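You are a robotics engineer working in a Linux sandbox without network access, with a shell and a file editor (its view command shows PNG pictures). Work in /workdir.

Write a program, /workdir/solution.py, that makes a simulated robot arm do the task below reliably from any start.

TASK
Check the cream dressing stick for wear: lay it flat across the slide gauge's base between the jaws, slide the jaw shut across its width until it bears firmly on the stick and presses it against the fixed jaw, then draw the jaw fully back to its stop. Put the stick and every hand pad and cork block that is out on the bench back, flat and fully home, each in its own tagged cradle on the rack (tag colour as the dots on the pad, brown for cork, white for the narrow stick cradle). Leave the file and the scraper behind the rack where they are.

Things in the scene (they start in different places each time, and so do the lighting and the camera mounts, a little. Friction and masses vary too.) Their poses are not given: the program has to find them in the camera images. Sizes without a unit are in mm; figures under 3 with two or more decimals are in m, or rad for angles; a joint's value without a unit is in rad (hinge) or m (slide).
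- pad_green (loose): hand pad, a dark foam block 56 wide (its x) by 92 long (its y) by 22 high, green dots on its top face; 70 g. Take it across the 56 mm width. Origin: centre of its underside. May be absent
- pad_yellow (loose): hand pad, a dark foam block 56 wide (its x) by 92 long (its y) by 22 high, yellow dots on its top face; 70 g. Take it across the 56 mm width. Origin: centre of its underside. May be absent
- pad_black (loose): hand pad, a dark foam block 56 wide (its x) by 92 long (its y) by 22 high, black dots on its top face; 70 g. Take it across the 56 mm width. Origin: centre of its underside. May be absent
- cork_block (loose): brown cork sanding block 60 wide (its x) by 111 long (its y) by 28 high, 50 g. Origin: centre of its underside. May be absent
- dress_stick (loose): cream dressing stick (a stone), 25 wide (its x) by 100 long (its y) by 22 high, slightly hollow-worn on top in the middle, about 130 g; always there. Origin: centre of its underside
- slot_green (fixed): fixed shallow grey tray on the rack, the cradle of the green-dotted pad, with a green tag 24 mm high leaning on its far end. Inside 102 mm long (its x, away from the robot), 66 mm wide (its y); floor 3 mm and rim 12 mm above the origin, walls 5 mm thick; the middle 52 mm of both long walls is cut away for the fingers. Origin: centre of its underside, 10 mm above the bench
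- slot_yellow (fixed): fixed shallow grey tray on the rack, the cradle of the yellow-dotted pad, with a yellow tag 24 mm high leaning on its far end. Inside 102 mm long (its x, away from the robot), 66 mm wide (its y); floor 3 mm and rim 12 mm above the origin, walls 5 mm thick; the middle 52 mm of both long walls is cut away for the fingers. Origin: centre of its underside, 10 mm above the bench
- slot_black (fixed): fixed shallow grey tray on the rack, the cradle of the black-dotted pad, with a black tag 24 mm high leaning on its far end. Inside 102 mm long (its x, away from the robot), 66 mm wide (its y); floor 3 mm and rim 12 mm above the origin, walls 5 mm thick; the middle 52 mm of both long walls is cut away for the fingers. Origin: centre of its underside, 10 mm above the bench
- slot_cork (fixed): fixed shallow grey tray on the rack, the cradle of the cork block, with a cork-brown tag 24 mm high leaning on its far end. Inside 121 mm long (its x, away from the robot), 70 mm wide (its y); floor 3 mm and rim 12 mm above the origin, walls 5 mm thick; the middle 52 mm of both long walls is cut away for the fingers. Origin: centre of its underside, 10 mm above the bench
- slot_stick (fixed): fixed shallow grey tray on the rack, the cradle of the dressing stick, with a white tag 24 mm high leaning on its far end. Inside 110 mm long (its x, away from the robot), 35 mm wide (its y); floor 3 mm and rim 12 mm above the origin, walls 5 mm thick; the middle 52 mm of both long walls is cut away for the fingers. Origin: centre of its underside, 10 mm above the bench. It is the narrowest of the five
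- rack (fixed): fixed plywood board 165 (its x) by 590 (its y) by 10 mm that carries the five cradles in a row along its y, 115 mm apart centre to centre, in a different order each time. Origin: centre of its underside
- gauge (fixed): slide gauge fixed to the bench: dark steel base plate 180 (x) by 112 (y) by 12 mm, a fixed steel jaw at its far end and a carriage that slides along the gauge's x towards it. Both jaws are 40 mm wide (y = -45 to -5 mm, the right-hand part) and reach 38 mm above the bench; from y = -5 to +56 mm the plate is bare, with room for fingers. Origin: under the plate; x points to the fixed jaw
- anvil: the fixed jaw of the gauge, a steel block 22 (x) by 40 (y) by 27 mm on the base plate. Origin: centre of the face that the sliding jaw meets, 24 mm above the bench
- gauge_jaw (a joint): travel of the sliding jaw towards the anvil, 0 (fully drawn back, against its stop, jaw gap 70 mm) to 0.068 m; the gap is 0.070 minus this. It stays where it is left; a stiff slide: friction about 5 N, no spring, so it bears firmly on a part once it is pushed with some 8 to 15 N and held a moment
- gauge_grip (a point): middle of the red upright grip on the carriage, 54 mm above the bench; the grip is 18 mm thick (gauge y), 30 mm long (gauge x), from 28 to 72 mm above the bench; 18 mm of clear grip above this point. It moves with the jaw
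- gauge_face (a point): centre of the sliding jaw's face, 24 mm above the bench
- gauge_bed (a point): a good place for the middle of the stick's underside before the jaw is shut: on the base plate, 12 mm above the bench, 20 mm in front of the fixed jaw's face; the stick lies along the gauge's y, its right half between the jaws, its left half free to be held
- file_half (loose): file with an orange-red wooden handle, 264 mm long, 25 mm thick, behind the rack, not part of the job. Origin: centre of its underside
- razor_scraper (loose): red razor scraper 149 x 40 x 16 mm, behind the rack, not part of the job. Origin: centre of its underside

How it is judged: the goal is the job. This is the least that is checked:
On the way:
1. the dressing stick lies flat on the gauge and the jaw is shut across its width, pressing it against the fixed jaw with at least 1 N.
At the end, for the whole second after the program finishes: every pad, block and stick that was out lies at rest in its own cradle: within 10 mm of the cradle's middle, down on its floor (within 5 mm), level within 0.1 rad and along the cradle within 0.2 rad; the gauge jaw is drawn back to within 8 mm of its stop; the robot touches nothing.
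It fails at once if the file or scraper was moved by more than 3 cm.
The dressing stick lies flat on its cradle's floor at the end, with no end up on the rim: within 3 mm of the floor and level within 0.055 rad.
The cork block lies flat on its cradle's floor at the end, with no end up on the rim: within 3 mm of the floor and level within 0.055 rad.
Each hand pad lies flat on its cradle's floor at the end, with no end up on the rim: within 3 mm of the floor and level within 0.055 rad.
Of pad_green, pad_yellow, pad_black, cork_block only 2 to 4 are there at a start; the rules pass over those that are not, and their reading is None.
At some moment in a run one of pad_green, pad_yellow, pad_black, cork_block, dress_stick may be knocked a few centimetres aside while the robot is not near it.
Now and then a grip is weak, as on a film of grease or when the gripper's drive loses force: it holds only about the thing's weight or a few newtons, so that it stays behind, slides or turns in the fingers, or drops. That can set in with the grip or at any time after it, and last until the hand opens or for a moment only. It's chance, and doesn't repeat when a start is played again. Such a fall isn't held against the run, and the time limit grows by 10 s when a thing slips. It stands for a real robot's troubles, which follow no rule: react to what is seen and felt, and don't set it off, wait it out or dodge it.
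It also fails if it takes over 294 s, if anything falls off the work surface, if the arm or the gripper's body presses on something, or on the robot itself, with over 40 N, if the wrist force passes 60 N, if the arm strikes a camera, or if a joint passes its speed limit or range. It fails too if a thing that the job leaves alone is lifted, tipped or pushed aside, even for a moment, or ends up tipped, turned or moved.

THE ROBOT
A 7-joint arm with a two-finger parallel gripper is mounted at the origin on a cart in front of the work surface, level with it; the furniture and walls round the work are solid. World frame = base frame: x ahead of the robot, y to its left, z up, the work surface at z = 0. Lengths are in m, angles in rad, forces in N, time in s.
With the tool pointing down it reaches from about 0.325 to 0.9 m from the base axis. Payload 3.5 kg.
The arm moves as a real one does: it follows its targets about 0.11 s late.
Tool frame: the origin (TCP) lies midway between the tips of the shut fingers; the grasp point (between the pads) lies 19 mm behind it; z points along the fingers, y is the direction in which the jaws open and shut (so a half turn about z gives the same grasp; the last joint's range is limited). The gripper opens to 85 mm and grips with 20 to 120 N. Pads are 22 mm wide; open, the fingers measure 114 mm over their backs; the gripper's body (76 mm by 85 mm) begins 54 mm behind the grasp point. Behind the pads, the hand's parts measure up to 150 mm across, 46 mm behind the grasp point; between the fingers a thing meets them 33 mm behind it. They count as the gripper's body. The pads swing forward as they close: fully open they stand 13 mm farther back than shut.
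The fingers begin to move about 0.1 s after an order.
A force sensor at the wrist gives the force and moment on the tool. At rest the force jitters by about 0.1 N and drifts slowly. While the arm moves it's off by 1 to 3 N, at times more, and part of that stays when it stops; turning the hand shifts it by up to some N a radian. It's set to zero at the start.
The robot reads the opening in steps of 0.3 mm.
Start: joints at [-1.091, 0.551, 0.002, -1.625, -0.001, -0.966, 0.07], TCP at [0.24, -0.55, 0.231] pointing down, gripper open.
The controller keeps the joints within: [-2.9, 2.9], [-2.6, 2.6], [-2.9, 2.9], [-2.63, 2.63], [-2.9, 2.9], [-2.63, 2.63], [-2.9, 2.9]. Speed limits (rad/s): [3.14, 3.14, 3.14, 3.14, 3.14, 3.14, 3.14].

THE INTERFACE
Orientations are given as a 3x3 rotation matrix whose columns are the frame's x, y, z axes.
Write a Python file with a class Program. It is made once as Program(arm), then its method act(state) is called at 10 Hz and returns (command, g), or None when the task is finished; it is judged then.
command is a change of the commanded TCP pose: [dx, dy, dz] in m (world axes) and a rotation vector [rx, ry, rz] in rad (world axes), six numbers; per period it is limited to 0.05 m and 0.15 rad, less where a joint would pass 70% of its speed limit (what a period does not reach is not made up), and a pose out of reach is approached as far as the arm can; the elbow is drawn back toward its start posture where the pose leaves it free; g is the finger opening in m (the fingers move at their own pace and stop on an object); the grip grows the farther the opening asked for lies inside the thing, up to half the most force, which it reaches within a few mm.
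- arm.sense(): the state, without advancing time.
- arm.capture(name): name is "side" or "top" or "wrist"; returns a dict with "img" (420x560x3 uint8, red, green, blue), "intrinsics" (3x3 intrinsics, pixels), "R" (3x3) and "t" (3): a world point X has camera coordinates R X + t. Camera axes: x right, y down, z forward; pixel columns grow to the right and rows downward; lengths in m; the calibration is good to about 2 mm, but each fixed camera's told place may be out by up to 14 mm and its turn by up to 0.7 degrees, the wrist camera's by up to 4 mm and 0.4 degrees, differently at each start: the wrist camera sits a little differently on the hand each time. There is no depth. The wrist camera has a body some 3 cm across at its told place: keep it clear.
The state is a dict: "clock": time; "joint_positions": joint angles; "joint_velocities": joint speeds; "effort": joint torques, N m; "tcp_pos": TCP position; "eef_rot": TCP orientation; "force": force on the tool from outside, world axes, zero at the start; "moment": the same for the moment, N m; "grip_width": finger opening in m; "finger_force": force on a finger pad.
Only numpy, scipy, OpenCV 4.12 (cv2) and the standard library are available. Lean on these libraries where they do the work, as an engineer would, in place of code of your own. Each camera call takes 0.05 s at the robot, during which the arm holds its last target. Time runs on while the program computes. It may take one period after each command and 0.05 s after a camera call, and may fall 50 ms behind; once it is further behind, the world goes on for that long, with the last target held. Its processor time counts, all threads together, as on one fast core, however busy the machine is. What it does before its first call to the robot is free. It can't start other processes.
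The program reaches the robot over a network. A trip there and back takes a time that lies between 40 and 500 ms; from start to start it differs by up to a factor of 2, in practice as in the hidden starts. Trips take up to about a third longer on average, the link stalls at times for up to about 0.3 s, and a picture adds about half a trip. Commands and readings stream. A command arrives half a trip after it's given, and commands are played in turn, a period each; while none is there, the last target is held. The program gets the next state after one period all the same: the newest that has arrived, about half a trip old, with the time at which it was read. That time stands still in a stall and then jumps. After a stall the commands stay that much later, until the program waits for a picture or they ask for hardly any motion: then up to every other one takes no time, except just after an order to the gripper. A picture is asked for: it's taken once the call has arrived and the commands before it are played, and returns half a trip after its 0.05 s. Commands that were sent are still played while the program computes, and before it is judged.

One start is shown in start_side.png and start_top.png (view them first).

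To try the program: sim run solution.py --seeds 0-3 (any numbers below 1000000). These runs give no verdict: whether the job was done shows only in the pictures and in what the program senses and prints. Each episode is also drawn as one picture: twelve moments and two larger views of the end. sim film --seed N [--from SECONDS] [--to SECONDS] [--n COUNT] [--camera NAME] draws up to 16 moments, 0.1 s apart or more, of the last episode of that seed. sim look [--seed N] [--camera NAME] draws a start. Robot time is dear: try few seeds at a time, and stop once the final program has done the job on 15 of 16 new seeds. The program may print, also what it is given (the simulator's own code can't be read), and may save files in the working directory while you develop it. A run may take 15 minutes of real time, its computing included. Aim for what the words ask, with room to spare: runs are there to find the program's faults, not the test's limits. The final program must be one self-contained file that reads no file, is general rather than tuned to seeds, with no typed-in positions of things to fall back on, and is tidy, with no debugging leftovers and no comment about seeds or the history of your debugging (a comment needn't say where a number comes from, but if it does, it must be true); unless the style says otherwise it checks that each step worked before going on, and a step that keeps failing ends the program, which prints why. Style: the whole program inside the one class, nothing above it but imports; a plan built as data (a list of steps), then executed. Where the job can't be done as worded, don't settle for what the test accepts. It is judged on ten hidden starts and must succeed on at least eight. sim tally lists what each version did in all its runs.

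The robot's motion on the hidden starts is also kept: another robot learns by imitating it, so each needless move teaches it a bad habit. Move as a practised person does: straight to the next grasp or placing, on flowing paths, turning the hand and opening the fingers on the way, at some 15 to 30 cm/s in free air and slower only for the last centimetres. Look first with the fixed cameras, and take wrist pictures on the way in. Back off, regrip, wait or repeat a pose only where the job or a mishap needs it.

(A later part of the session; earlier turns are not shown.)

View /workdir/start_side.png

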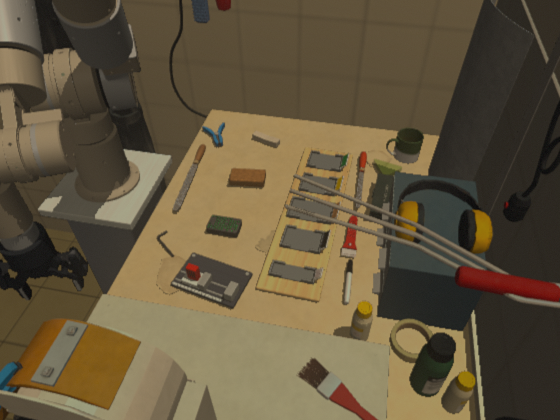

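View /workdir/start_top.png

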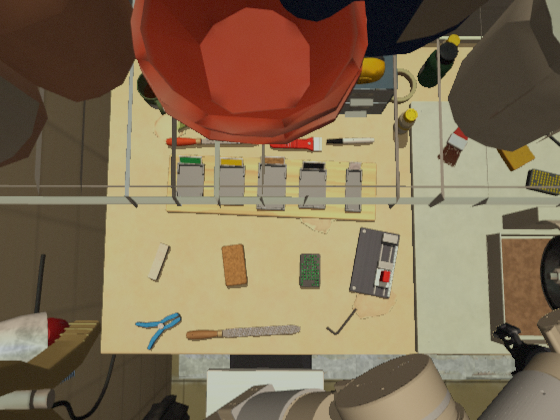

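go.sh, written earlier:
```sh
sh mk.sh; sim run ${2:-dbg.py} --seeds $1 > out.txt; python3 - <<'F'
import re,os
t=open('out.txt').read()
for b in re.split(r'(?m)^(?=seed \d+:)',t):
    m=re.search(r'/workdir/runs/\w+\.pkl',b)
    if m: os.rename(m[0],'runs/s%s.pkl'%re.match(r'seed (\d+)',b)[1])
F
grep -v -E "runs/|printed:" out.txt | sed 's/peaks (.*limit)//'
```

```bash
cd /workdir && cat p_head.py p_plan.py
```

```bash
cd /workdir && cat p_vis.py; cat inj_tail.py dbg_tail.py go.sh ru.py pv.py
```

```text
from itertools import accumulate, product
from types import SimpleNamespace

import cv2
import numpy as np
from scipy.ndimage import uniform_filter1d
from scipy.optimize import linear_sum_assignment
from scipy.sparse.csgraph import breadth_first_order, connected_components
from scipy.spatial.distance import cosine
from scipy.spatial.transform import Rotation


class Program:
    """Gauges the dressing stick and puts it, the pads and the cork block into their cradles.

    A pose is (x, y, z, yaw, pitch, roll). A thing's frame lies in the middle of its
    underside, x along its length. The hand's frame lies at the TCP, x towards the wrist
    camera and z up the fingers; the hand's pitch is called its lean.
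    """

    # Length, width and height. A cradle's inside is 10 mm longer and wider than its thing.
    SIZE = {"green": (0.092, 0.056, 0.022), "yellow": (0.092, 0.056, 0.022),
            "black": (0.092, 0.056, 0.022), "cork": (0.111, 0.060, 0.028),
            "stick": (0.100, 0.025, 0.022)}
    PAD_TINT = {"green": (-0.1, -0.3), "yellow": (-0.4, 0.07), "black": (0.17, 0.02)}  # blue, red
    DOT_GRID = np.array([11, 7])
    DOT_PITCH = np.array([0.00783, 0.00726])
    DOT_HEIGHT = 0.021
    BOARD = (0.165, 0.590, 0.010)
    CRADLE_PITCH, CRADLE_FLOOR, CRADLE_RIM = 0.115, 0.013, 0.022

    # The gauge, in its own frame; GRIP_X holds with the jaw at its stop.
    PLATE = (0.180, 0.112, 0.012)
    GRIP = (0.030, 0.018, 0.044)
    ANVIL_X, GRIP_X, JAW_Y, GRIP_FOOT = 0.060, -0.0495, -0.025, 0.028

    # A fingertip's outline in the hand's frame, fully open: front, inner face, end.
    FINGERTIP = (0.0088, 0.0432, 0.013)

    BENCH = ((0.54, 0.0), (0.2, 0.38))             # middle and half extent of the area searched
    FLAT = (0.03, 0.03, 0, 0.3, 0, 0)              # spread of the pose of a thing lying flat
    ASKEW = (0.03, 0.03, 0.008, 0.3, 0.12, 0.1)    # and of one that may lie on something

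    # The arm: each joint's axis and the offset to the next, and the shoulder's height.
    AXES = np.array([[0, 0, 1], [0, 1, 0], [0, 0, 1], [0, -1, 0], [0, 0, 1], [0, -1, 0], [0, 0, 1.0]])
    LINKS = np.array([[0, 0.1172, 0], [0, 0, 0.5265], [0, -0.0943, 0], [0, 0, 0.3921],
                      [0, -0.0643, 0], [0, 0, 0.3379], [0, 0, 0]])
    SHOULDER = (0, 0, 0.3439)
    HOUSINGS = ((2, 0.066, (0.076, 0.04, 0.0)),    # elbow and wrist: link, radius, rings along it
                (4, 0.046, (0.06, -0.02, -0.1)))
    POSTURE_PULL = np.array([0.03, 0.07, 0.45, 0.84, 0.57, 0.38, -0.03])   # per second
    START = (0.24, -0.55, 0.231)                   # the TCP's first target

    # Boxes the arm stays out of, margins included: the left wall, the heat gun and the mallet
    # that hang on it at elbow height, the tool chest and the ear defenders on top of that.
    KEEP_OUT = np.array([[[-1, 0.425, -1], [2, 1, 2]],
                         [[0.12, 0.32, 0.36], [0.34, 1, 0.74]],
                         [[0.275, 0.28, 0.64], [0.365, 1, 0.725]],
                         [[0.85, -0.35, 0], [2, 0.05, 0.23]],
                         [[0.87, -0.32, 0], [2, -0.17, 0.285]]])

    LEANS = (0.0, 0.15, 0.3, 0.4, 0.5, 0.56, 0.62)  # leaning the hand takes the elbow off the wall
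    HOOK_LEAN, HOOK_OPENING = 0.68, 0.05
    FAST, NEAR, SLOW = 0.26, 0.13, 0.045           # speeds, m/s
    CARRY = 0.056                                  # height of a carried thing's underside
    HOVER = 0.08                                   # height of the empty hand over a thing
    OVER_GRIP = 0.092                              # and over the red grip
    ATTEMPTS = 6

    class Mishap(Exception):
        """A step did not work."""

    def __init__(self, arm):
        cv2.setNumThreads(1)
        self.arm = arm
        self.state = self.target = self.posture = None
        self.opening = 0.085
        self.hurried = False                       # the speed limit may have cut a command short
        self.mount = self.mount_error = None
        self.rack = self.order = self.gauge = self.travel = None
        self.things = {}                           # name -> last known pose
        self.measured = set()                      # what the wrist camera has seen
        self.unsettled = set()                     # things that may not lie flat on the bench
        self.held = self.in_hand = self.held_width = None
        self.free_force = np.zeros(3)
        angles = np.linspace(0, 2 * np.pi, 20, endpoint=False)
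        ring = np.c_[np.cos(angles), np.ones(20), np.sin(angles)]
        self.housings = [(link, np.concatenate([ring * [radius, side, radius] for side in sides]))
                         for link, radius, sides in self.HOUSINGS]
        self.commands = self.run()

    def act(self, state):
        self.state = state
        self.hurried |= bool(np.abs(state["joint_velocities"]).max() > 1.95)
        return next(self.commands, None)

    # ------------------------------------------------------------------ the plan

    def make_plan(self):
        """Work from right to left, so that there is room to draw a thing away from the wall."""
        plan = [("open_jaw",)] if self.travel > 0.035 else []
        for name in sorted(self.things, key=lambda name: self.things[name][1]):
            if name == "stick":
                plan += [("lay_in_gauge",), ("shut_jaw",), ("open_jaw",)]
            plan.append(("stow", name))
        return plan + [("check_rack",)]

    def run(self):
        self.target = self.pose(*self.START, yaw=self.hand()[3])
        self.posture = np.array(self.state["joint_positions"])
        try:
            self.view("wrist")
            self.overview()
            for step in self.make_plan():
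                yield from self.execute(*step)
            print("Done: the stick is gauged and everything is in its cradle.")
        except self.Mishap as mishap:
            print(f"Giving up: {mishap}")

    def execute(self, action, *args):
        title = " ".join((action, *args))
        for _ in range(self.ATTEMPTS):
            try:
                return (yield from getattr(self, action)(*args))
            except self.Mishap as mishap:
                print(f"{self.state['clock']:.1f} s, {title}: {mishap}")
            yield from self.let_go()
        raise self.Mishap(f"{title} failed {self.ATTEMPTS} times")

    # ------------------------------------------------------------------ the steps

    def stow(self, name):
        offsets = (0.0, 0.008, -0.008, 0.014, -0.014, 0.024, -0.024)
        if not (yield from self.pick(name, self.cradle(name), offsets, lambda: self.is_home(name))):
            return
        yield from self.put(name, "rack", lambda: self.cradle(name))
        yield from self.move(self.above(self.target, self.HOVER), self.NEAR)
        view = yield from self.look()
        if not self.update(view, name, 0, self.ASKEW) or not self.is_home(name):
            raise self.Mishap("it is not fully home")

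    def lay_in_gauge(self):
        if (yield from self.pick("stick", self.bed(), (-0.011, -0.018, -0.026, -0.033), self.between_jaws)):
            yield from self.put("stick", "gauge", self.bed)
        yield from self.go_over(self.above(self.compose(self.bed(), self.pose(-0.01)), self.OVER_GRIP), 0.046)
        view = yield from self.look()
        if not self.update(view, "stick", 0.02, self.FLAT) or not self.between_jaws():
            raise self.Mishap("the stick does not lie between the jaws")

    def shut_jaw(self):
        if not self.between_jaws():
            yield from self.open_jaw()
            yield from self.lay_in_gauge()
        width = self.SIZE["stick"][1]
        gap = 0.07 - (yield from self.slide_jaw(0.07 - width, force=9.5, hold=6))
        if abs(gap - width) > 0.005:
            self.measured.discard("stick")
            raise self.Mishap(f"the jaw stopped at a gap of {1000 * gap:.0f} mm")
        print(f"The jaw bears on the stick at a gap of about {1000 * gap:.0f} mm.")

    def open_jaw(self):
        travel = yield from self.slide_jaw(0.0, force=-8.5, hold=0)
        if travel > 0.004:
            raise self.Mishap(f"the jaw stopped {1000 * travel:.0f} mm short of its stop")
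        yield from self.release(0.046)

    def check_rack(self):
        """Withdraw to where the whole rack is in sight, and see that nothing has come out again."""
        yield from self.go_over(self.compose(self.rack, self.pose(-0.01, 0, 0.24)), 0.085)
        self.things = {name: self.cradle(name) for name in self.things}
        view = yield from self.look()
        strays = [name for name in self.things if not (self.update(view, name, 0, self.FLAT) and self.is_home(name))]
        for name in strays:
            self.update(view, name, 0.1, self.FLAT)
        for name in strays:
            yield from self.stow(name)

    # ------------------------------------------------------------------ the gauge

    def bed(self):
        """The stick's place in the gauge; midway between the jaws where their gap is narrow."""
        x = self.ANVIL_X - min(0.02, (0.07 - self.travel) / 2)
        return self.compose(self.gauge, self.pose(x, 0.006, self.PLATE[2], -np.pi / 2))

    def between_jaws(self):
        offset = self.facing(self.relative(self.bed(), self.things["stick"]), 0)
        return "stick" in self.measured and np.all(abs(offset[:4]) < [0.018, 0.01, 0.005, 0.15])

    def jaw_grasp(self):
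        """The fingers take the red grip by its ends, turned as they are for the stick."""
        return self.compose(self.grip_pose(self.travel), self.pose(z=0.024, yaw=-np.pi / 2))

    def slide_jaw(self, goal, force, hold):
        """Slide the jaw until it bears with the given force near the goal; returns its travel."""
        if self.held != "grip":
            if not self.covers(self.gauge, self.PLATE, self.target) or self.target[2] < self.OVER_GRIP - 0.005:
                yield from self.go_over(self.above(self.jaw_grasp(), self.OVER_GRIP), 0.046)
                yield from self.look()
            grasp, self.opening = self.jaw_grasp(), 0.046
            yield from self.move(self.above(grasp, self.OVER_GRIP + 0.003), self.FAST,
                                 self.above(grasp, 0.075), 1.5 * self.SLOW, grasp, self.NEAR)
            yield from self.grip("grip", self.GRIP[0])
        ahead, sign = self.matrix(self.gauge)[:3, 0], np.sign(force)

        def travel_at(pose):
            return self.relative(self.grip_pose(0), pose)[0]

        def bears():
            return sign * (self.free_force - self.state["force"]) @ ahead > abs(force)

        try:
            near = self.target + np.r_[ahead * (goal + sign * 0.003 - travel_at(self.target)), 0, 0, 0]
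            yield from self.move(near, 1.5 * self.SLOW)
            while not bears():
                if sign * (travel_at(self.target) - goal) > 0.014:
                    self.measured.discard("stick")
                    raise self.Mishap("the jaw meets nothing")
                self.check_hold()
                yield self.command(self.target + np.r_[ahead * sign * 0.0007, 0, 0, 0])
            yield from self.wait(hold)
        finally:
            self.travel = travel_at(self.hand())
        return self.travel

    # ------------------------------------------------------------------ picking and placing

    def pick(self, name, place, offsets, is_there):
        """Grasp a thing so that the arm can also put it down at a place; False if it lies there."""
        size = self.SIZE[name]
        for _ in range(6):
            grasp, opening = self.plan_grasp(name, self.things[name], place, offsets, 0.006)
            drawing = grasp is None
            over = self.approach(self.hook(name, self.things[name], -0.015) if drawing else grasp)
            yield from self.go_over(over, self.HOOK_OPENING if drawing else opening)
            yield from self.locate(name)
            if is_there():
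                return False
            if drawing:
                yield from self.draw_clear(name, place, offsets)
                continue
            grasp, opening = self.plan_grasp(name, self.things[name], place, offsets, 0.0, grasp[4] - 0.07)
            if grasp is not None and np.linalg.norm((self.approach(grasp) - self.target)[:3]) < 0.045:
                break
        else:
            raise self.Mishap("it cannot be brought within reach")
        self.opening = opening
        entry = self.above(grasp, grasp[2] + size[2] + 0.012)
        if abs(grasp[3] - self.target[3]) > 0.3:
            entry = self.above(grasp, self.target[2])
        yield from self.move(entry, self.NEAR, self.above(grasp, grasp[2] + 0.008), self.NEAR, grasp, self.SLOW)
        self.unsettled.add(name)
        yield from self.grip(name, size[1])
        self.in_hand = self.squared(self.hand(), self.things[name])
        return True

    def put(self, name, fixture, place):
        """Carry the held thing to place(), look at both there, set it down and open the fingers."""
        size = self.SIZE[name]
        yield from self.go_over(self.hand_for(self.above(place(), self.CARRY), self.in_hand))
        yield from self.look()
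        if fixture not in self.measured:
            yield from self.go_over(self.target + self.pose(y=-0.05 * np.sign(self.target[1]), z=0.05))
            yield from self.look()
            if fixture not in self.measured:
                raise self.Mishap(f"the {fixture} is not in sight")
            yield from self.go_over(self.hand_for(self.above(place(), self.CARRY), self.in_hand))
        self.check_hold()
        opening = size[1] + 0.016
        goal = self.hand_for(place(), self.in_hand)
        lean = np.clip(goal[4], -0.3, self.LEANS[-1])
        goal[4] = lean if self.rehearse([np.r_[goal[:4], lean, 0]]) > -0.01 else self.target[4]
        underside = self.to_world(self.compose(goal, self.in_hand), self.corners(size)[::2])
        goal[:2] += place()[:2] - underside[:, :2].mean(0)
        goal[2] += place()[2] + 0.0007 - underside[:, 2].min()
        goal[2] += max(0.0, self.lift_needed([goal], (size[1], opening), name) - 0.002)
        yield from self.move(self.above(goal, goal[2] + 0.034), self.SLOW * 2,
                             self.above(goal, goal[2] + 0.013), self.SLOW * 2, goal, self.SLOW, touch=6.0)
        yield from self.release(opening)

    def draw_clear(self, name, place, offsets):
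        """Draw a thing to the right with two fingertips, from under the wall tools or off a neighbour.

        The tips go behind its left side or, where there is no room for them, press on its top.
        """
        _, width, height = self.SIZE[name]
        start = self.facing(self.things[name], 0)
        for bite in (0.014, 0.011, 0.008, 0.0):
            behind = self.hook(name, start, 0.006, bite)
            if self.lift_needed([behind], (self.HOOK_OPENING,), name) < 0.001:
                break
        gap = 0.0 if bite else -width / 2
        first = self.hook(name, start, gap, bite)
        if self.rehearse([first]) < -0.02:
            raise self.Mishap("it lies too near the wall")
< truncated lines 295-401 >
..., 8, 3))
            if agree.sum() > max(28, 0.6 * seen.sum()):
                self.learn(name, pose)
        travel = self.fit_travel(view, self.gauge) if "gauge" in self.measured else None
        if travel is not None:
            self.travel = travel
        return view

    def learn(self, fixture, pose):
        """Take a fixture's new pose; what only the fixed cameras have seen shifts with it."""
        shift = (pose - getattr(self, fixture)) * [1, 1, 0, 0, 0, 0]
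        for name, other in {"rack": self.rack, "gauge": self.gauge, **self.things}.items():
            if name not in self.measured:
                other += shift
        setattr(self, fixture, pose)
        self.measured.add(fixture)

    def fit_held(self, view):
        """Measure how the held thing sits in the fingers, where it may have slid or turned."""
        def fit(guess, spread):
            local = SimpleNamespace(**{**vars(view), "T": view.T @ self.matrix(view.hand) @ self.matrix(guess)})
            local.eye = np.linalg.inv(local.T)[:3, 3]
            slip = self.find(local, self.held, self.pose(), 0, spread)
            return None if slip is None else self.compose(guess, slip * [1, 1, 1, 0, 1, 0])

        seen = fit(self.in_hand, (0.01, 0.001, 0, 0.02, 0, 0))
        if seen is None or np.linalg.norm((seen - self.in_hand)[:3]) > 0.003:
            pivot = self.pose(z=0.012)
            for angle in (0, -0.35, 0.35, -0.7, 0.7):
                guess = self.compose(pivot + self.pose(pitch=angle), self.in_hand - pivot)
                seen = fit(guess, (0.005, 0.001, 0.002, 0.02, 0.1, 0))
                if seen is not None:
                    break
        if seen is not None:
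            self.in_hand = seen
        self.things[self.held] = self.compose(view.hand, self.in_hand)

    def update(self, view, name, reach, spread):
        pose = self.find(view, name, self.things[name] * [1, 1, 1, 1, 0, 0], reach, spread)
        if pose is not None:
            self.things[name] = pose
            self.measured.add(name)
        return pose is not None

    def locate(self, name):
        """Measure a thing and its neighbours from here or, if it is gone, from higher up."""
        view = yield from self.look()
        if not self.update(view, name, 0.06, self.FLAT):
            x, y = self.things[name][:2]
            yield from self.go_over(self.pose(np.clip(x, 0.46, 0.66), np.clip(y, -0.25, 0.03), 0.22), 0.085)
            view = yield from self.look()
            if not self.update(view, name, 0.16, self.FLAT):
                raise self.Mishap("it is not in sight")
        if name in self.unsettled:
            self.settle(view, name)
        for other, pose in self.things.items():
            if other != name and other not in self.unsettled and np.linalg.norm((pose - self.things[name])[:2]) < 0.14:
                self.update(view, other, 0.04, self.FLAT)

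    def settle(self, view, name):
        """Find the height and tilt of a thing that was let go: it rests on what lies under it."""
        for _ in range(3):
            pose = self.things[name]
            heights = self.ground(self.to_world(pose, self.face(self.SIZE[name]) * [1.22, 1.55, 0]), name, 0.0)
            flat = np.ptp(heights) < 0.001
            pose[2] = heights.max() if flat else (heights.max() + np.median(heights)) / 2
            self.update(view, name, 0, self.FLAT if flat else self.ASKEW)

    def is_home(self, name):
        """Whether the thing lies in its cradle, with no corner both over the rim and raised."""
        corners = self.corners(self.SIZE[name])[::2]
        offset = self.facing(self.relative(self.cradle(name), self.things[name]), 0)
        errors = self.to_world(offset, corners) - corners
        outward = np.max(errors[:, :2] * np.sign(corners[:, :2]), 1)
        return not np.any((outward > 0.0085) | ((outward > 0.0035) & (errors[:, 2] > 0.004)))

    # ------------------------------------------------------------------ room for the hand and arm

    def ground(self, points, ignore, margin):
        """The height of what lies under each point."""
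        jaw = self.pose(self.ANVIL_X - 0.103 + self.travel, self.JAW_Y)
        blocks = [(self.rack, self.BOARD), (self.gauge, self.PLATE),
                  (self.grip_pose(self.travel), np.add(self.GRIP, (0.002, 0.005, 0))),
                  (self.compose(self.gauge, self.pose(self.ANVIL_X + 0.011, self.JAW_Y)), (0.022, 0.045, 0.038)),
                  (self.compose(self.gauge, jaw), (0.066, 0.045, 0.038))]
        for name, (length, width, _) in self.SIZE.items():
            home = self.cradle(name)
            along = np.r_[self.matrix(home)[:3, 0], 0, 0, 0]
            wall = (length / 2 - 0.016, width + 0.02, self.CRADLE_RIM - self.CRADLE_FLOOR)
            blocks += [(home, (length + 0.02, width + 0.02, 0)),
                       (home + along * (0.026 + wall[0] / 2), wall), (home - along * (0.026 + wall[0] / 2), wall),
                       (home + along * (length / 2 + 0.017), (0.018, width + 0.014, 0.032))]
        blocks += [(pose, self.SIZE[name]) for name, pose in self.things.items() if name != ignore]
        return np.max([self.covers(pose, np.add(size, 2 * margin), points) * (pose[2] + size[2])
                       for pose, size in blocks], 0)

    def hand_points(self, opening):
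        """The low points of the fingertips, the knuckles, the gripper's body and the camera."""
        half, tip = opening / 2, self.tip_setback(opening)
        left = np.r_[self.lattice([-0.011, 0, 0.011], [half, half + 0.008], tip + np.array([0, 0.01, 0.02])),
                     self.lattice([-0.019, 0, 0.019], [half, half + 0.02], [tip + 0.036]),
                     self.lattice([-0.019, 0, 0.019], [0.045, 0.06, 0.075], [0.065]),
                     self.lattice([-0.038, 0.038], [0, 0.02, 0.043], [0.073]),
                     self.lattice([0.06, 0.09], [0, 0.02], [0.128])]
        return np.r_[left, left * [1, -1, 1]]

    def lift_needed(self, hands, openings, ignore):
        """How much higher the hand must be to keep 2.5 mm above everything but the ignored thing."""
        points = np.concatenate([self.to_world(hand, self.hand_points(opening))
                                 for hand, opening in product(hands, openings)])
        return np.max(self.ground(points, ignore, 0.0025) + 0.0025 - points[:, 2])

    def arm_frames(self, joints):
        """Origins and orientations of the seven links; the last origin is the TCP."""
        turns = Rotation.from_rotvec(self.AXES * joints[:, None]).as_matrix()
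        turns = np.array(list(accumulate(turns, np.matmul)))
        links = np.einsum("jab,jb->ja", turns, self.LINKS)
        return self.SHOULDER + np.cumsum(links, 0) - links, turns

    def follow(self, poses, durations):
        """Predict the joints along a route; yields the leg, the joints and their greatest speed.

        They move as the controller moves them: as little as they can, with a slow pull towards
        the start posture. So where the elbow stands depends on the way the hand came.
        """
        joints = np.array(self.state["joint_positions"])
        for leg, duration in enumerate(durations):
            count = int(duration / 0.25) + 1
            for pose in np.linspace(poses[leg], poses[leg + 1], count + 1)[1:]:
                origins, turns = self.arm_frames(joints)
                axes = np.einsum("jab,jb->ja", turns, self.AXES)
                jacobian = np.hstack([np.cross(axes, origins[-1] - origins), axes]).T
                turn = cv2.Rodrigues(self.matrix(pose)[:3, :3] * [-1, 1, -1] @ turns[-1].T)[0].ravel()
                pull = (self.posture - joints) * self.POSTURE_PULL * duration / count
                error = np.concatenate([pose[:3] - origins[-1], turn]) - jacobian @ pull
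                change = pull + jacobian.T @ np.linalg.solve(jacobian @ jacobian.T + 1e-6 * np.eye(6), error)
                joints = joints + change
                yield leg, joints, abs(change).max() / max(duration / count, 0.12)

    def rehearse(self, stops, via=(), dwell=0.9):
        """The arm's least distance from KEEP_OUT while it dwells at the stops of a route from here.

        Without dwelling, the whole way counts. -1 where the arm cannot follow.
        """
        poses = np.array([self.target, *via, *np.repeat(stops, 2, 0)])
        durations = self.durations(poses, self.FAST)
        durations[len(via) + 1::2] = dwell
        room = np.inf
        for leg, joints, _ in self.follow(poses, durations):
            if joints[3] > -0.55 or abs(joints[6]) > 2.8:
                return -1.0
            if not dwell or (leg > len(via) and (leg - len(via)) % 2):
                room = min(room, self.clearance(joints))
            if dwell and room < -0.03:
                break
        return room

    def clearance(self, joints):
        origins, turns = self.arm_frames(joints)
        points = np.concatenate([origins[link] + rings @ turns[link].T for link, rings in self.housings])[:, None]
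        gaps = np.maximum(self.KEEP_OUT[:, 0] - points, points - self.KEEP_OUT[:, 1])
        return np.min(np.linalg.norm(np.maximum(gaps, 0), axis=2) + np.minimum(gaps.max(2), 0))

    # ------------------------------------------------------------------ moving

    def command(self, pose):
        turn = Rotation.from_matrix(self.matrix(pose)[:3, :3] @ self.matrix(self.target)[:3, :3].T)
        change = np.r_[pose[:3] - self.target[:3], turn.as_rotvec()]
        self.target = pose.copy()
        return change, self.opening

    def wait(self, periods):
        for _ in range(periods):
            yield self.command(self.target)

    def durations(self, poses, speeds):
        """The time for each leg, within the hand's speed, its turning rate and the elbow's."""
        ways = np.diff(poses, axis=0)
        wrists = np.array([self.to_world(pose, self.LINKS[5]) - self.SHOULDER for pose in poses])
        upper, fore = self.LINKS[[1, 3], 2]
        bends = np.arccos(np.clip((np.sum(wrists ** 2, 1) - upper ** 2 - fore ** 2) / (2 * upper * fore), -1, 1))
        return np.max([np.linalg.norm(ways[:, :3], axis=1) / speeds, np.linalg.norm(ways[:, 3:], axis=1) / 1.2,
                       abs(np.diff(bends)) / 0.9], 0)

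    def move(self, *legs, touch=None, guarded=True, opening=None):
        """Flow through pose, speed, pose, speed, ... with rounded corners.

        With touch, an upward force of that size ends the move. A new opening is taken on the
        second leg, once the fingers are clear.
        """
        poses = np.array([self.target, *legs[::2]])
        durations = self.durations(poses, legs[1::2])
        stretch = np.ones(len(durations))
        for leg, _, speed in self.follow(poses, durations):
            stretch[leg] = max(stretch[leg], speed / 1.5)
        times = np.r_[0, np.cumsum(durations * stretch + 1e-6)]
        window = np.linspace(-0.3, 0, 31)
        for now in np.arange(0.1, times[-1] + 0.4, 0.1):
            if opening is not None and now >= times[min(1, len(times) - 2)]:
                self.opening = opening
            yield self.command(np.array([np.interp(now + window, times, axis).mean() for axis in poses.T]))
            push = self.state["force"] - self.free_force
            if touch and push[2] > touch:
                yield self.command(self.above(self.target, self.hand()[2]))
                return
            if guarded:
                self.check_hold()
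                if np.linalg.norm(push) > 30:
                    raise self.Mishap("the hand struck something")

    def go_over(self, goal, opening=None):
        """Rise, and cross to a pose above the bench, round the red grip and the wall tools."""
        start = self.target
        height = self.HOVER - 0.015
        if self.held in self.things:
            height = start[2] + self.CARRY - self.compose(start, self.in_hand)[2]
        elif min(np.linalg.norm((pose - self.grip_pose(self.travel))[:2]) for pose in (start, goal)) < 0.04:
            height = self.OVER_GRIP
        route = [self.above(start, max(height, start[2])), goal]
        detours = []
        for shift in np.arange(0, 0.2, 0.04):
            middle = (route[-2] + goal) / 2 - self.pose(y=shift)
            detours.append((self.rehearse([*route[:-1], middle, goal], dwell=0.0) - 0.05 * shift, middle))
            if detours[-1][0] > -0.005:
                break
        route.insert(-1, max(detours, key=lambda detour: detour[0])[1])
        legs = [part for pose in route for part in (pose, self.FAST)]
        legs[1] = self.NEAR
        yield from self.move(*legs, opening=opening)

    def grip(self, name, width):
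        self.opening = width
        yield from self.wait(2)
        self.opening = width - 0.008
        for _ in range(12):
            before = self.state["grip_width"], self.state["clock"]
            yield from self.wait(1)
            now = self.state["grip_width"]
            if now < width - 0.0005 and abs(now - before[0]) < 0.001 and self.state["clock"] > before[1]:
                break
        if abs(now - width) > 0.005:
            raise self.Mishap(f"the fingers closed to {1000 * now:.0f} mm")
        self.held, self.held_width = name, now

    def check_hold(self):
        """Follow the held thing, and notice when the fingers close on air."""
        if self.held is None:
            return
        if self.state["grip_width"] < self.held_width - 0.0035:
            name, self.held = self.held, None
            if name in self.things:
                self.things[name][2] = self.ground(self.things[name][:3], name, 0.0)
            raise self.Mishap("it slipped from the fingers")
        if self.held in self.things:
            self.things[self.held] = self.compose(self.hand(), self.in_hand)

    def release(self, opening):
        if self.held in self.things:
            self.things[self.held] = self.compose(self.target, self.in_hand)
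        self.held, self.opening = None, opening
        for _ in range(12):
            yield from self.wait(1)
            if self.state["grip_width"] > opening - 0.008:
                break

    def let_go(self):
        """After a mishap: stop pressing, set down what is still held and open the fingers."""
        if np.linalg.norm(self.state["force"] - self.free_force) > 5:
            yield from self.move(self.hand() * [1, 1, 1, 1, 1, 0], self.FAST, guarded=False)
        if self.held in self.things:
            corners = self.to_world(self.compose(self.target, self.in_hand), self.corners(self.SIZE[self.held]))
            fall = np.min(corners[:, 2] - self.ground(corners, self.held, 0.005))
            yield from self.move(self.above(self.target, self.target[2] - max(0.0, fall - 0.002)), self.SLOW,
                                 touch=4.0, guarded=False)
        if self.held or self.state["finger_force"] > 2:
            yield from self.release(min(0.085, self.state["grip_width"] + 0.016))
```

```text
    # ------------------------------------------------------------------ geometry

    @staticmethod
    def pose(x=0.0, y=0.0, z=0.0, yaw=0.0, pitch=0.0, roll=0.0):
        return np.array([x, y, z, yaw, pitch, roll], float)

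    @staticmethod
    def matrix(pose):
        (ca, cb, cc), (sa, sb, sc) = np.cos(pose[3:]), np.sin(pose[3:])
        return np.array([[ca * cb, ca * sb * sc - sa * cc, ca * sb * cc + sa * sc, pose[0]],
                         [sa * cb, sa * sb * sc + ca * cc, sa * sb * cc - ca * sc, pose[1]],
                         [-sb, cb * sc, cb * cc, pose[2]],
                         [0.0, 0.0, 0.0, 1.0]])

    @staticmethod
    def pose_of(matrix):
        return np.r_[matrix[:3, 3], Rotation.from_matrix(matrix[:3, :3]).as_euler("ZYX")]

    def compose(self, frame, pose):
        return self.pose_of(self.matrix(frame) @ self.matrix(pose))

    def relative(self, frame, pose):
        return self.pose_of(np.linalg.solve(self.matrix(frame), self.matrix(pose)))

    def to_world(self, frame, points):
        return np.asarray(points) @ self.matrix(frame)[:3, :3].T + frame[:3]

    def covers(self, frame, size, points):
        """Which points lie over a rectangle about the frame's origin."""
        local = (points[..., :2] - frame[:2]) @ self.matrix(self.pose(yaw=frame[3]))[:2, :2]
        return (abs(local[..., 0]) < size[0] / 2) & (abs(local[..., 1]) < size[1] / 2)

    @staticmethod
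    def facing(pose, yaw):
        """The same block, described with whichever end points nearer to the given yaw."""
        turns = round((yaw - pose[3]) / np.pi)
        return np.r_[pose[:3], pose[3] + turns * np.pi, pose[4:] * (-1) ** turns]

    @staticmethod
    def lattice(xs, ys, zs):
        return np.stack(np.meshgrid(xs, ys, zs, indexing="ij"), -1).reshape(-1, 3).astype(float)

    def corners(self, size, grow=0.0):
        x, y = size[0] / 2 + grow, size[1] / 2 + grow
        return self.lattice([-x, x], [-y, y], [0, size[2]])

    def face(self, size):
        return self.lattice(np.linspace(-0.4, 0.4, 25), np.linspace(-0.3, 0.3, 9), [1]) * size

    def cradle(self, name, rack=None):
        """The pose of a thing that is fully home."""
        place = self.pose(y=(self.order.index(name) - 2) * self.CRADLE_PITCH, z=self.CRADLE_FLOOR)
        return self.compose(self.rack if rack is None else rack, place)

    # ------------------------------------------------------------------ pictures

    def view(self, camera):
        """Take a picture. Its log colour ratios, blue and red over green, hardly show shadows."""
        shot = self.arm.capture(camera)
        told = np.r_[np.c_[shot["R"], shot["t"]], [[0, 0, 0, 1]]]
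        log = cv2.log(cv2.GaussianBlur(shot["img"].astype(np.float32), (3, 3), 0.7) + 4)
        red, light, blue = cv2.split(log)
        view = SimpleNamespace(K=np.asarray(shot["intrinsics"]), T=told, light=light,
                               blue=blue - light, red=red - light,
                               free=np.ones(light.shape, np.float32))
        if camera == "wrist":
            if self.mount is None:
                self.mount = told @ self.matrix(self.hand())
                self.mount_error = self.calibrate(view)
            view.T = self.mount_error @ told
            view.hand = self.pose_of(np.linalg.solve(told, self.mount))
            self.hide_hand(view)
        view.eye = np.linalg.inv(view.T)[:3, 3]
        bench = self.lattice(np.arange(0.32, 0.84, 0.015), np.arange(-0.37, 0.4, 0.015), [0])
        if self.rack is not None:
            bench = bench[~self.covers(self.rack, (0.19, 0.61), bench)
                          & ~self.covers(self.gauge, (0.2, 0.13), bench)]
        pixels = self.project(view, bench)
        pixels = pixels[self.sample(view.free, pixels) > 0.99]
        if len(pixels):
            for channel in (view.light, view.blue, view.red):
                channel -= np.median(self.sample(channel, pixels))
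        glare = view.light > np.percentile(view.light[::4, ::4], 99.5) - 0.08
        view.cream = view.blue - glare * np.clip(view.blue - 0.125, 0, 0.07)
        return view

    @staticmethod
    def project(view, points):
        rays = (points @ view.T[:3, :3].T + view.T[:3, 3]) @ view.K.T
        return rays[..., :2] / np.maximum(rays[..., 2:], 0.01)

    @staticmethod
    def sample(image, pixels):
        grid = np.float32(pixels if pixels.ndim == 3 else pixels[None])
        return cv2.remap(image, grid, None, cv2.INTER_LINEAR).reshape(pixels.shape[:-1])

    def hide(self, view, frame, points):
        pixels = np.int32(self.project(view, self.to_world(frame, points)))
        cv2.fillConvexPoly(view.free, cv2.convexHull(pixels), 0)

    def hide_hand(self, view):
        half = self.state["grip_width"] / 2
        tip = self.tip_setback(2 * half)
        pad = self.lattice([-0.013, 0.012], [half - 0.001, half + 0.009], [tip - 0.001, tip + 0.04])
        link = np.r_[self.lattice([-0.02, 0.019], [half - 0.001, half + 0.018], [tip + 0.036]),
                     self.lattice([-0.02, 0.02], [0.004, 0.07], [0.08])]
        for side in ([1, 1, 1], [1, -1, 1]):
            self.hide(view, view.hand, pad * side)
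            self.hide(view, view.hand, link * side)
        self.hide(view, view.hand, self.lattice([-0.03, 0.012], [-0.04, 0.04], [0.07]))

    def plan_view(self, view, centre, reach, step):
        """A level grid of points about a centre, and their pixels."""
        xs, ys = (centre[i] + np.arange(-reach[i], reach[i], step) for i in (0, 1))
        points = self.lattice(xs, ys, [centre[2]]).reshape(len(xs), len(ys), 3)
        return points, self.project(view, points)

    def search(self, view, likeness, size, centre, reach, yaws, places=(0.0,), step=0.003):
        """Where a rectangle (or a row of them) best stands out in a 0..1 map: pose and score."""
        span = int((np.hypot(*size[:2]) / 2 + 0.012) / step)
        rows, cols = span + int(0.2 * max(places) / step), span + int(max(places) / step)
        points, pixels = self.plan_view(view, centre, np.add(reach, (rows * step, cols * step)), step)
        image = self.sample(np.float32(likeness - 0.4) * view.free, pixels)
        best = None, -np.inf
        for yaw in yaws:
            frames = [self.pose(-y * np.sin(yaw), y * np.cos(yaw), yaw=yaw) for y in places]
            zones = np.zeros((2 * rows + 1, 2 * cols + 1), np.uint8)
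            for (zone, grow), frame in product(((1, 0.012), (2, -step / 2)), frames):
                cells = self.to_world(frame, self.corners(size, grow))[[0, 2, 6, 4], 1::-1] / step
                cv2.fillConvexPoly(zones, np.int32(16 * (cells + [cols, rows])), zone, shift=4)
            kernel = np.float32((zones == 2) / np.sum(zones == 2) - (zones == 1) / np.sum(zones == 1))
            _, score, _, (col, row) = cv2.minMaxLoc(cv2.matchTemplate(image, kernel, cv2.TM_CCORR))
            if score > best[1]:
                best = self.pose(*points[row + rows, col + cols, :2], yaw=yaw), score
        return best

    def outline(self, view, frame, size, corner=0.006, bevel=0.0):
        """Points on a block's silhouette, in its frame, each with a neighbour along the edge."""
        eye = np.linalg.solve(self.matrix(frame), np.r_[view.eye, 1])
        edges = []
        for axis, sign in product((0, 1), (-1, 1)):
            half = size[1 - axis] / 2 - corner
            points = np.zeros((max(7, int(half / 0.002)), 3))
            points[:, axis] = sign * (size[axis] - 0.7 * bevel) / 2
            points[:, 1 - axis] = np.linspace(-half, half, len(points))
            points[:, 2] = bevel if sign * eye[axis] > size[axis] / 2 else size[2] - bevel
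            along = 0.001 * sign * np.array([[0, 1, 0], [-1, 0, 0]][axis])
            edges.append(np.stack([points, points + along], 1))
        return np.concatenate(edges)

    @staticmethod
    def solve(misfit, start, prior, spread, scale):
        """Robustly fit those parameters that have a spread, drawn gently towards a prior."""
        spread = np.asarray(spread, float)
        axes = np.diag(spread)[spread > 0]
        base = misfit(start)
        slope = np.stack([(misfit(start + 0.01 * axis) - base) / 0.01 for axis in axes], 1)
        offset = (start - prior)[spread > 0] / spread[spread > 0]
        change = np.zeros(len(axes))
        for width in np.geomspace(3 * scale, scale, 8):
            weighted = slope.T / (1 + ((base + slope @ change) / width) ** 2)
            change = -np.linalg.solve(weighted @ slope + np.eye(len(axes)), weighted @ base + offset)
        return start + change @ axes

    def snap(self, view, likeness, drawn, prior, spread, radii):
        """Fit drawn(parameters), an outline in pixels, to where a 0..1 map falls off outwards.

        Returns the parameters, which outline points are in sight and which of them agree.
        """
        fit = prior
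        for radius in radii:
            pixels, ahead = np.moveaxis(drawn(fit), 1, 0)
            along = (ahead - pixels) / np.linalg.norm(ahead - pixels, axis=1, keepdims=True)
            out = along[:, ::-1] * [-1, 1]
            steps = np.arange(-radius - 2, radius + 2.1, 0.5)
            rays = pixels[:, None] + steps[:, None] * out[:, None]
            profile = np.mean([self.sample(likeness, rays + k * along[:, None]) for k in (-2, 0, 2)], 0)
            free = self.sample(view.free, rays) > 0.99
            fall = (profile[:, :-8] - profile[:, 8:]) * (free[:, :-8] & free[:, 8:])
            fall, steps = uniform_filter1d(fall, 5), steps[4:-4]
            peak = np.argmax(fall * (1 - 0.3 * (steps / max(radius, 10)) ** 2), 1)
            seen = free[:, len(steps) // 2:len(steps) // 2 + 9].all(1)
            found = seen & (fall[np.arange(len(peak)), peak] > 0.2)
            edge = pixels + steps[peak, None] * out

            def misfit(parameters):
                return np.sum((drawn(parameters)[:, 0] - edge) * out, 1) * found

            fit = self.solve(misfit, fit, prior, spread, max(radius / 4, 2.0))
        return fit, seen, found & (abs(misfit(fit)) < 3)

    def snap_solid(self, view, likeness, edges, prior, spread, radii):
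        return self.snap(view, likeness, lambda pose: self.project(view, self.to_world(pose, edges)),
                         prior, spread, radii)

    def calibrate(self, view):
        """How the wrist camera really sits on the hand, from the open fingertips' outline."""
        front, inner, end = self.FINGERTIP
        corner = np.array([front, inner, end])
        lines = [np.linspace(corner + [0, 0.0055, 0], corner + [0, 0.002, 0], 8),
                 np.linspace(corner - [0.003, 0, 0], corner - [0.016, 0, 0], 10)]
        left = np.concatenate([np.stack([line[:-1], line[1:]], 1) for line in lines])
        edges = np.r_[left[:, ::-1], left * [1, -1, 1]]

        def drawn(error):
            return self.project(SimpleNamespace(K=view.K, T=self.matrix(error) @ self.mount), edges)

        finger = 0.4 * np.clip((view.blue + 0.33) / 0.2, 0, 1) + np.clip(1.3 - np.exp(view.light) / 80, 0, 1)
        error, _, agree = self.snap(view, finger, drawn, self.pose(),
                                    [0.003] * 3 + [0.004] * 3, (20, 14, 8, 4, 3))
        return self.matrix(error if agree.mean() > 0.6 else self.pose())

    # ------------------------------------------------------------------ finding things

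    @staticmethod
    def likeness(view, name):
        """How much each pixel has the named colour, 0..1."""
        light, blue, red = view.light, view.blue, view.red
        tests = {
            "stick": lambda: [1.6 - abs(view.cream - 0.125) / 0.055],
            "cork": lambda: [2.7 - abs(blue + 0.31) / 0.07, 4 - abs(red - 0.36) / 0.07],
            "green": lambda: [(-red - 0.14) / 0.25, (0.12 - blue) / 0.15],
            "yellow": lambda: [(-blue - np.maximum(red, 0) - 0.2) / 0.35, (red + 0.25) / 0.1],
            "black": lambda: [(-light - 0.6) / 0.6, blue / 0.1],
            "red": lambda: [(red - 0.3) / 0.4],
            "grey": lambda: [(blue - 0.02) / 0.13],
        }
        return np.clip(np.min(tests[name](), 0), 0, 1)

    def read_tags(self, view, rack):
        """Votes for which thing (columns) each cradle (rows) belongs to, by its tag and its size."""
        places = self.lattice([0], np.arange(-2, 3) * self.CRADLE_PITCH, [0])[:, None]
        across = np.arange(-0.024, 0.025, 0.002)

        def share(colour, first, last, ys, z):
            patches = self.to_world(rack, places + self.lattice(np.arange(first, last, 0.002), ys, [z]))
            return self.sample(self.likeness(view, colour), self.project(view, patches)).mean(1)

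        votes = {name: share(name, 0.054, 0.08, across, 0.033) for name in ("green", "yellow", "black", "cork")}
        votes["cork"] = 0.5 * votes["cork"] + share("grey", -0.08, -0.05, across, 0.016)
        votes["stick"] = -share("grey", -0.04, 0.04, [-0.032, 0.032], self.CRADLE_FLOOR)
        return np.transpose([votes[name] for name in self.SIZE])

    def fit_rack(self, view, prior, spread, radii):
        """By the cradles, which are bluer than the board, and its far edge, where the bench is."""
        edges = []
        for place, name in enumerate(self.order):
            size = np.r_[np.add(self.SIZE[name][:2], 0.02), 0.012]
            edge = self.outline(view, self.cradle(name, prior), size, 0.003)
            edge = edge[(edge[:, 0, 0] < size[0] / 2 - 0.015) & (abs(abs(edge[:, 0, 0]) - 0.026) > 0.006)]
            edge[(abs(edge[:, 0, 0]) < 0.026) & (edge[:, 0, 2] > 0), :, 2] = 0.003
            edges.append(edge + [0, (place - 2) * self.CRADLE_PITCH, 0.01])
        bluish = np.clip((view.blue + 0.12) / 0.28, 0, 1)
        pose = self.snap_solid(view, bluish, np.concatenate(edges), prior, spread, radii)[0]
        board = self.outline(view, pose, self.BOARD)[::2]
        edges.append(board[board[:, 0, 0] > self.BOARD[0] / 2 - 0.002, ::-1])
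        return self.snap_solid(view, bluish, np.concatenate(edges), pose, spread, radii[-2:])

    def fit_gauge(self, view, prior, spread, radii):
        return self.snap_solid(view, self.likeness(view, "grey"), self.outline(view, prior, self.PLATE),
                               prior, spread, radii)

    def grip_pose(self, travel, gauge=None):
        return self.compose(self.gauge if gauge is None else gauge,
                            self.pose(self.GRIP_X + travel, self.JAW_Y, self.GRIP_FOOT))

    def fit_travel(self, view, gauge):
        """The jaw's travel, from the red grip; None if that is not in sight."""
        red = self.likeness(view, "red")
        travels = np.arange(-0.006, 0.07, 0.002)
        top = self.lattice(np.linspace(-0.015, 0.015, 11), [-0.005, 0, 0.005], [self.GRIP[2]])
        tops = self.to_world(self.grip_pose(0, gauge), self.lattice(travels, [0], [0])[:, None] + top)
        cover = self.sample(red, self.project(view, tops)).mean(1)
        start = np.mean(travels[cover >= 0.95 * cover.max()], keepdims=True)
        edges = self.outline(view, self.grip_pose(start[0], gauge), self.GRIP, 0.004)
        travel, _, agree = self.snap(
            view, red, lambda t: self.project(view, self.to_world(self.grip_pose(t[0], gauge), edges)),
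            start, [0.02], (8, 3))
        return travel[0] if cover.max() > 0.5 and agree.sum() > 4 else None

    def overview(self):
        """Find the rack, its order, the gauge and the loose things with the fixed cameras."""
        views = [self.view("top"), self.view("side")]
        middle, reach = self.BENCH
        places = np.arange(-2, 3) * self.CRADLE_PITCH
        racks, gauges, votes = [], [], 0
        for view in views:
            grey = self.likeness(view, "grey")
            rack, rack_score = self.search(view, grey, (0.115, 0.074, 0), [*middle, 0.017], (reach[0], 0.14),
                                           np.linspace(-0.15, 0.15, 13), places, 0.004)
            gauge, gauge_score = self.search(view, grey * (view.light < -0.2), self.PLATE, [*middle, 0.01], reach,
                                             np.linspace(-0.4, 0.4, 9), step=0.005)
            if min(rack_score, gauge_score) < 0.3:
                raise self.Mishap("the rack or the gauge is not in sight")
            racks.append(rack)
            gauges.append(self.fit_gauge(view, gauge, self.FLAT, (6, 3, 2))[0])
            votes = votes + self.read_tags(view, rack)
        self.order = [list(self.SIZE)[i] for i in linear_sum_assignment(votes, maximize=True)[1]]
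        racks = [self.fit_rack(view, rack, self.FLAT, (4, 2))[0] for view, rack in zip(views, racks)]
        self.rack, self.gauge = np.mean(racks, 0), np.mean(gauges, 0)
        self.travel = self.fit_travel(views[0], gauges[0])
        self.things = {}
        for view, rack, gauge in zip(views, racks, gauges):
            self.spot_things(view, rack, gauge)
        if "stick" not in self.things or self.travel is None:
            raise self.Mishap("the stick or the gauge's grip is not in sight")

    def spot_things(self, view, rack, gauge):
        """Add the things on the bench that a fixed camera shows and that are not yet known."""
        self.hide(view, rack, self.corners((0.3, 0.62, 0)) + [0.06, 0, 0])
        self.hide(view, gauge, self.corners(self.PLATE, 0.008))
        for name, pose in self.things.items():
            self.hide(view, self.compose(rack, self.relative(self.rack, pose)), self.corners(self.SIZE[name], 0.012))
        padlike = np.clip(cv2.blur(np.maximum(abs(view.blue), -view.red), (3, 3)) / 0.06 - 0.6, 0, 1)
        padlike *= cv2.blur(view.light, (5, 5)) < -0.12
        for kind in [name for name in ("cork", *self.PAD_TINT, "stick") if name not in self.things]:
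            size = self.SIZE[kind]
            pose, score = self.search(view, padlike if kind in self.PAD_TINT else self.likeness(view, kind), size,
                                      [*self.BENCH[0], size[2]], self.BENCH[1], np.linspace(-0.5, 0.5, 11),
                                      step=0.004)
            if score < 0.45:
                continue
            name = kind
            if kind in self.PAD_TINT:
                face = self.project(view, self.to_world(pose, self.face(size)))
                tint = [self.sample(channel, face).mean() for channel in (view.blue, view.red)]
                name = min(self.PAD_TINT.keys() - self.things.keys(), key=lambda n: cosine(tint, self.PAD_TINT[n]))
            self.hide(view, pose, self.corners(size, 0.006))
            self.things[name] = self.compose(self.rack, self.relative(rack, pose))

    def find(self, view, name, near, reach, spread):
        """The pose of a thing in a wrist picture, within reach of a guess; None if not seen."""
        finder = self.find_plain if name in ("cork", "stick") else self.find_dotted
        pose = finder(view, name, near, reach, spread)
        return None if pose is None else self.facing(pose, near[3])

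    def find_plain(self, view, name, near, reach, spread):
        """The stick or the cork block, by colour and silhouette."""
        size, pose = self.SIZE[name], near
        if reach:
            pose, score = self.search(view, self.likeness(view, name), np.add(size, 0.004),
                                      near[:3] + [0, 0, size[2] / 2], (reach, reach),
                                      near[3] + np.arange(-10, 10) * np.pi / 20)
            if score < 0.2:
                return None
            pose[2] = near[2]
        tint, band, bevel = (view.cream, 0.1, 0.001) if name == "stick" else (view.red - view.blue, 0.25, 0.0035)
        for radii in ((20, 10), (6, 3)):
            pixels = self.project(view, self.to_world(pose, self.face(size)))
            pixels = pixels[self.sample(self.likeness(view, name) * view.free, pixels) > 0.1]
            if len(pixels) < 30:
                return None
            alike = np.clip(1.1 - abs(tint - np.median(self.sample(tint, pixels))) / band, 0, 1)
            edges = self.outline(view, pose, size, 0.004, bevel)
            pose, seen, agree = self.snap_solid(view, alike, edges, pose, spread, radii)
        ends = abs(edges[:, 0, 0]) > size[0] / 2 - 0.003
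        return pose if agree.sum() > max(14, 0.65 * seen.sum()) and agree[ends].sum() > 3 else None

    def find_dots(self, view, name, near, reach):
        """The largest patch of a pad's dots: their pixels and their rows and columns."""
        step = 0.0008
        points, pixels = self.plan_view(view, near[:3] + [0, 0, self.DOT_HEIGHT], [reach + 0.06] * 2, step)
        source = -view.light if name == "black" else self.likeness(view, name)
        image = cv2.GaussianBlur(self.sample(source, pixels), (0, 0), 1.0)
        blob = cv2.GaussianBlur(image, (0, 0), 1.6) - cv2.GaussianBlur(image, (0, 0), 3.2)
        disc = cv2.getStructuringElement(cv2.MORPH_ELLIPSE, (9, 9))
        xx, yy, xy = (cv2.Sobel(blob, -1, *order, ksize=5) for order in ((2, 0), (0, 2), (1, 1)))
        peaks = (blob == cv2.dilate(blob, disc)) & (blob > 0.03) & (xx * yy - xy ** 2 > 0.18 * (xx + yy) ** 2)
        peaks &= self.sample(view.free, pixels) > 0.99
        if name == "black":
            coloured = self.sample(self.likeness(view, "green") + self.likeness(view, "yellow"), pixels)
            peaks &= (cv2.blur(self.sample(view.blue, pixels), (7, 7)) > 0.17) & (cv2.blur(coloured, (17, 17)) < 0.05)
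        spots, pixels = points[peaks][:, :2] @ [1, 1j], pixels[peaks]
        if len(spots) < 15:
            return None
        links = spots[None] - spots[:, None]
        linked = abs(abs(links) - self.DOT_PITCH.mean()) < 0.0017
        links *= np.exp(-1j * np.angle(np.sum(links[linked] ** 4)) / 4) / self.DOT_PITCH.mean()
        linked &= abs(links - np.round(links)) < 0.28
        patch = connected_components(linked)[1]
        members, parents = breadth_first_order(linked, np.argmax(patch == np.bincount(patch).argmax()))
        if len(members) < 15:
            return None
        index = np.zeros(len(spots), complex)
        for dot in members[1:]:
            index[dot] = index[parents[dot]] + np.round(links[parents[dot], dot])
        mapping, _ = cv2.findHomography(pixels[members], np.c_[index.real, index.imag][members], cv2.RANSAC, 0.2)
        if mapping is None:
            return None
        index = cv2.perspectiveTransform(pixels[None], mapping)[0]
        good = (np.linalg.norm(index - np.round(index), axis=1) < 0.2) & (abs(index).max(1) < 12)
        return (pixels[good], np.round(index[good])) if good.sum() >= 18 else None

    def find_dotted(self, view, name, near, reach, spread):
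        """A pad, by its lattice of dots. Some dots are worn off, so its dark outline has a say."""
        dots = self.find_dots(view, name, near, reach)
        if dots is None:
            return None
        pixels, index = dots
        shifts = self.lattice(np.arange(-11, 12), np.arange(-11, 12), [0])[:, None, :2]
        layouts = np.r_[index - shifts, index[:, ::-1] * [1, -1] - shifts]
        on_pad = (abs(layouts) <= self.DOT_GRID // 2).all(2)
        counts = on_pad.sum(1)
        rays = np.c_[pixels, np.ones(len(pixels))] @ np.linalg.inv(view.K).T @ view.T[:3, :3]
        spots = view.eye + rays * (near[2] + self.DOT_HEIGHT - view.eye[2]) / rays[:, 2:]
        best = None, 10
        for k in np.argsort(-counts)[:6]:
            if counts[k] < max(counts.max() - 2, 15):
                break
            model = np.c_[layouts[k] * self.DOT_PITCH, np.full(len(index), self.DOT_HEIGHT)][on_pad[k]]
            flat, _ = cv2.estimateAffinePartial2D(np.float32(model[:, :2]), np.float32(spots[on_pad[k], :2]))
            prior = pose = self.pose(*flat[:, 2], near[2], np.arctan2(flat[1, 0], flat[0, 0]))

            def misfit(guess):
                return (self.project(view, self.to_world(guess, model)) - pixels[on_pad[k]]).ravel()

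            for scale in (4.0, 1.0):
                pose = self.solve(misfit, pose, prior, spread, scale)
            edge = self.outline(view, pose, self.SIZE[name])[:, 0]
            inner, outer = (self.project(view, self.to_world(pose, edge * [f, f, 1])) for f in (0.95, 1.05))
            contrast = np.clip(self.sample(view.light, outer) - self.sample(view.light, inner), -0.5, 0.5)
            seen = self.sample(view.free, outer) * self.sample(view.free, inner)
            score = counts[k] + 30 * np.mean((contrast - 0.4) * seen)
            score -= (50 if reach else 200) * np.linalg.norm(pose[:2] - near[:2]) + abs(np.sin(pose[3] - near[3]))
            if score > best[1] and np.median(abs(misfit(pose))) < 1.5:
                best = pose, score
        return best[0]

    @staticmethod
    def tip_setback(opening):
        """How far the fingertips stand behind the TCP."""
        return float(np.interp(opening, [0, 0.025, 0.04, 0.056, 0.07, 0.085], [0, 0.0005, 0.002, 0.0045, 0.008, 0.013]))

    def hand(self):
        """The measured pose of the hand."""
        frame = np.c_[np.asarray(self.state["eef_rot"]) * [1, -1, -1], self.state["tcp_pos"]]
        return self.pose_of(frame)
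_B2=Program
class Program(_B2):
    """test only: lets things fall at random moments of a carry"""
    def act(s,st):
        r=super().act(st)
        if not hasattr(s,'_rng'): s._rng=np.random.default_rng(int(abs(s.rack[1])*1e7));s._n=0;s._k={};s._open=0;s._at=None
        if r is None: return r
        if s.held in s.things:
            if s._n==0: s._at=s._rng.integers(8,30) if s._k.get(s.held,0)<(2 if s.held=='stick' else 1) and s._rng.random()<.75 else None
            s._n+=1
            if s._n==s._at: s._open=2;s._k[s.held]=s._k.get(s.held,0)+1;print('  inject',s.held,round(st['clock'],1),s.target[:3].round(2))
        else: s._n=0
        if s._open: s._open-=1;return r[0],r[1]+.016
        return r

import pickle as _pk, time as _tm, zlib as _zl
_Base=Program
class Program(_Base):
    def __init__(s,arm):
        s._log=[];s._pics=[];s._f=None;o=s
        class A:
            def capture(a,n):
                c=arm.capture(n);d=dict(c,name=n,st=o.state,snap=_pk.dumps({k:v for k,v in vars(o).items() if k[0]!='_' and k not in('arm','commands')}))
                if o._f is None:
                    nm='/workdir/runs/%x.pkl'%(_tm.time_ns()//1000);o._f=open(nm,'wb');print(nm)
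                _pk.dump(('pic',d),o._f);return c
            def sense(a): return arm.sense()
        super().__init__(A());np.set_printoptions(precision=4,suppress=True,linewidth=160)
    def act(s,st):
        r=super().act(st)
        _pk.dump(('log',(st,s.target,s.opening,s.held)),s._f);s._f.flush()
        return r
sh mk.sh; sim run ${2:-dbg.py} --seeds $1 > out.txt; python3 - <<'F'
import re,os
t=open('out.txt').read()
for b in re.split(r'(?m)^(?=seed \d+:)',t):
    m=re.search(r'/workdir/runs/\w+\.pkl',b)
    if m: os.rename(m[0],'runs/s%s.pkl'%re.match(r'seed (\d+)',b)[1])
F
grep -v -E "runs/|printed:" out.txt | sed 's/peaks (.*limit)//'
from util import *
import sys,re,os
from types import SimpleNamespace as NS
from solution import Program
def rd(seed):
    f=open('/workdir/runs/s%s.pkl'%seed,'rb');L=[];P=[]
    try:
        while 1: k,d=pickle.load(f);(L if k=='log' else P).append(d)
    except Exception: pass
    return L,P
def at(c):
    p=Program(NS(capture=lambda n:c,sense=lambda:c["st"]));vars(p).update(pickle.loads(c['snap']));return p
def look(p):
    g=p.look()
    try:
        while 1: next(g)
    except StopIteration as e: return e.value
from ru import *
L,P=rd(sys.argv[1]);a,b=map(float,sys.argv[2:4]);ims=[]
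for i,c in enumerate(P):
    if i<3 or not a<=c['st']['clock']<=b: continue
    im=c['img'].copy()
    if c['name']=='wrist':
      p=at(c);ih=p.in_hand;r0=p.rack.copy();v=look(p);o='%d %.1f %s drack %s '%(i,c['st']['clock'],p.held,((p.rack-r0)[[0,1,3]]*1e3).round(1))
      if p.held in p.things:o+='slip %s'%(p.relative(ih,p.in_hand)*1e3).round(1)
      for n,x in list(p.things.items()):
        if n!=p.held:
            if np.linalg.norm(x[:2]-p.target[:2])>.13: continue
            if np.linalg.norm((x-p.cradle(n))[:2])<.01: p.things[n]=p.cradle(n);h=p.update(v,n,0,p.ASKEW) and p.is_home(n);x=p.things[n];o+=' %s home %s %s'%(n,h,(p.relative(p.cradle(n),x)*1e3).round(1))
            else:
                y=p.find(v,n,x,.06,p.FLAT);o+=' %s %s'%(n,y if y is None else ((y-x)[[0,1,3]]*1e3).round(1));x=y
        if x is not None:
            for u in p.project(v,p.to_world(x,p.outline(v,x,p.SIZE[n])[:,0])): cv2.circle(im,tuple(np.int32(u+.5)),1,(255,0,255),-1)
      print(o)
    cv2.putText(im,'%d %.1f'%(i,c['st']['clock']),(5,20),0,.7,(255,0,0),2);ims.append(im)
save('a',grid(ims[:16],4 if len(ims)>9 else 3))
```

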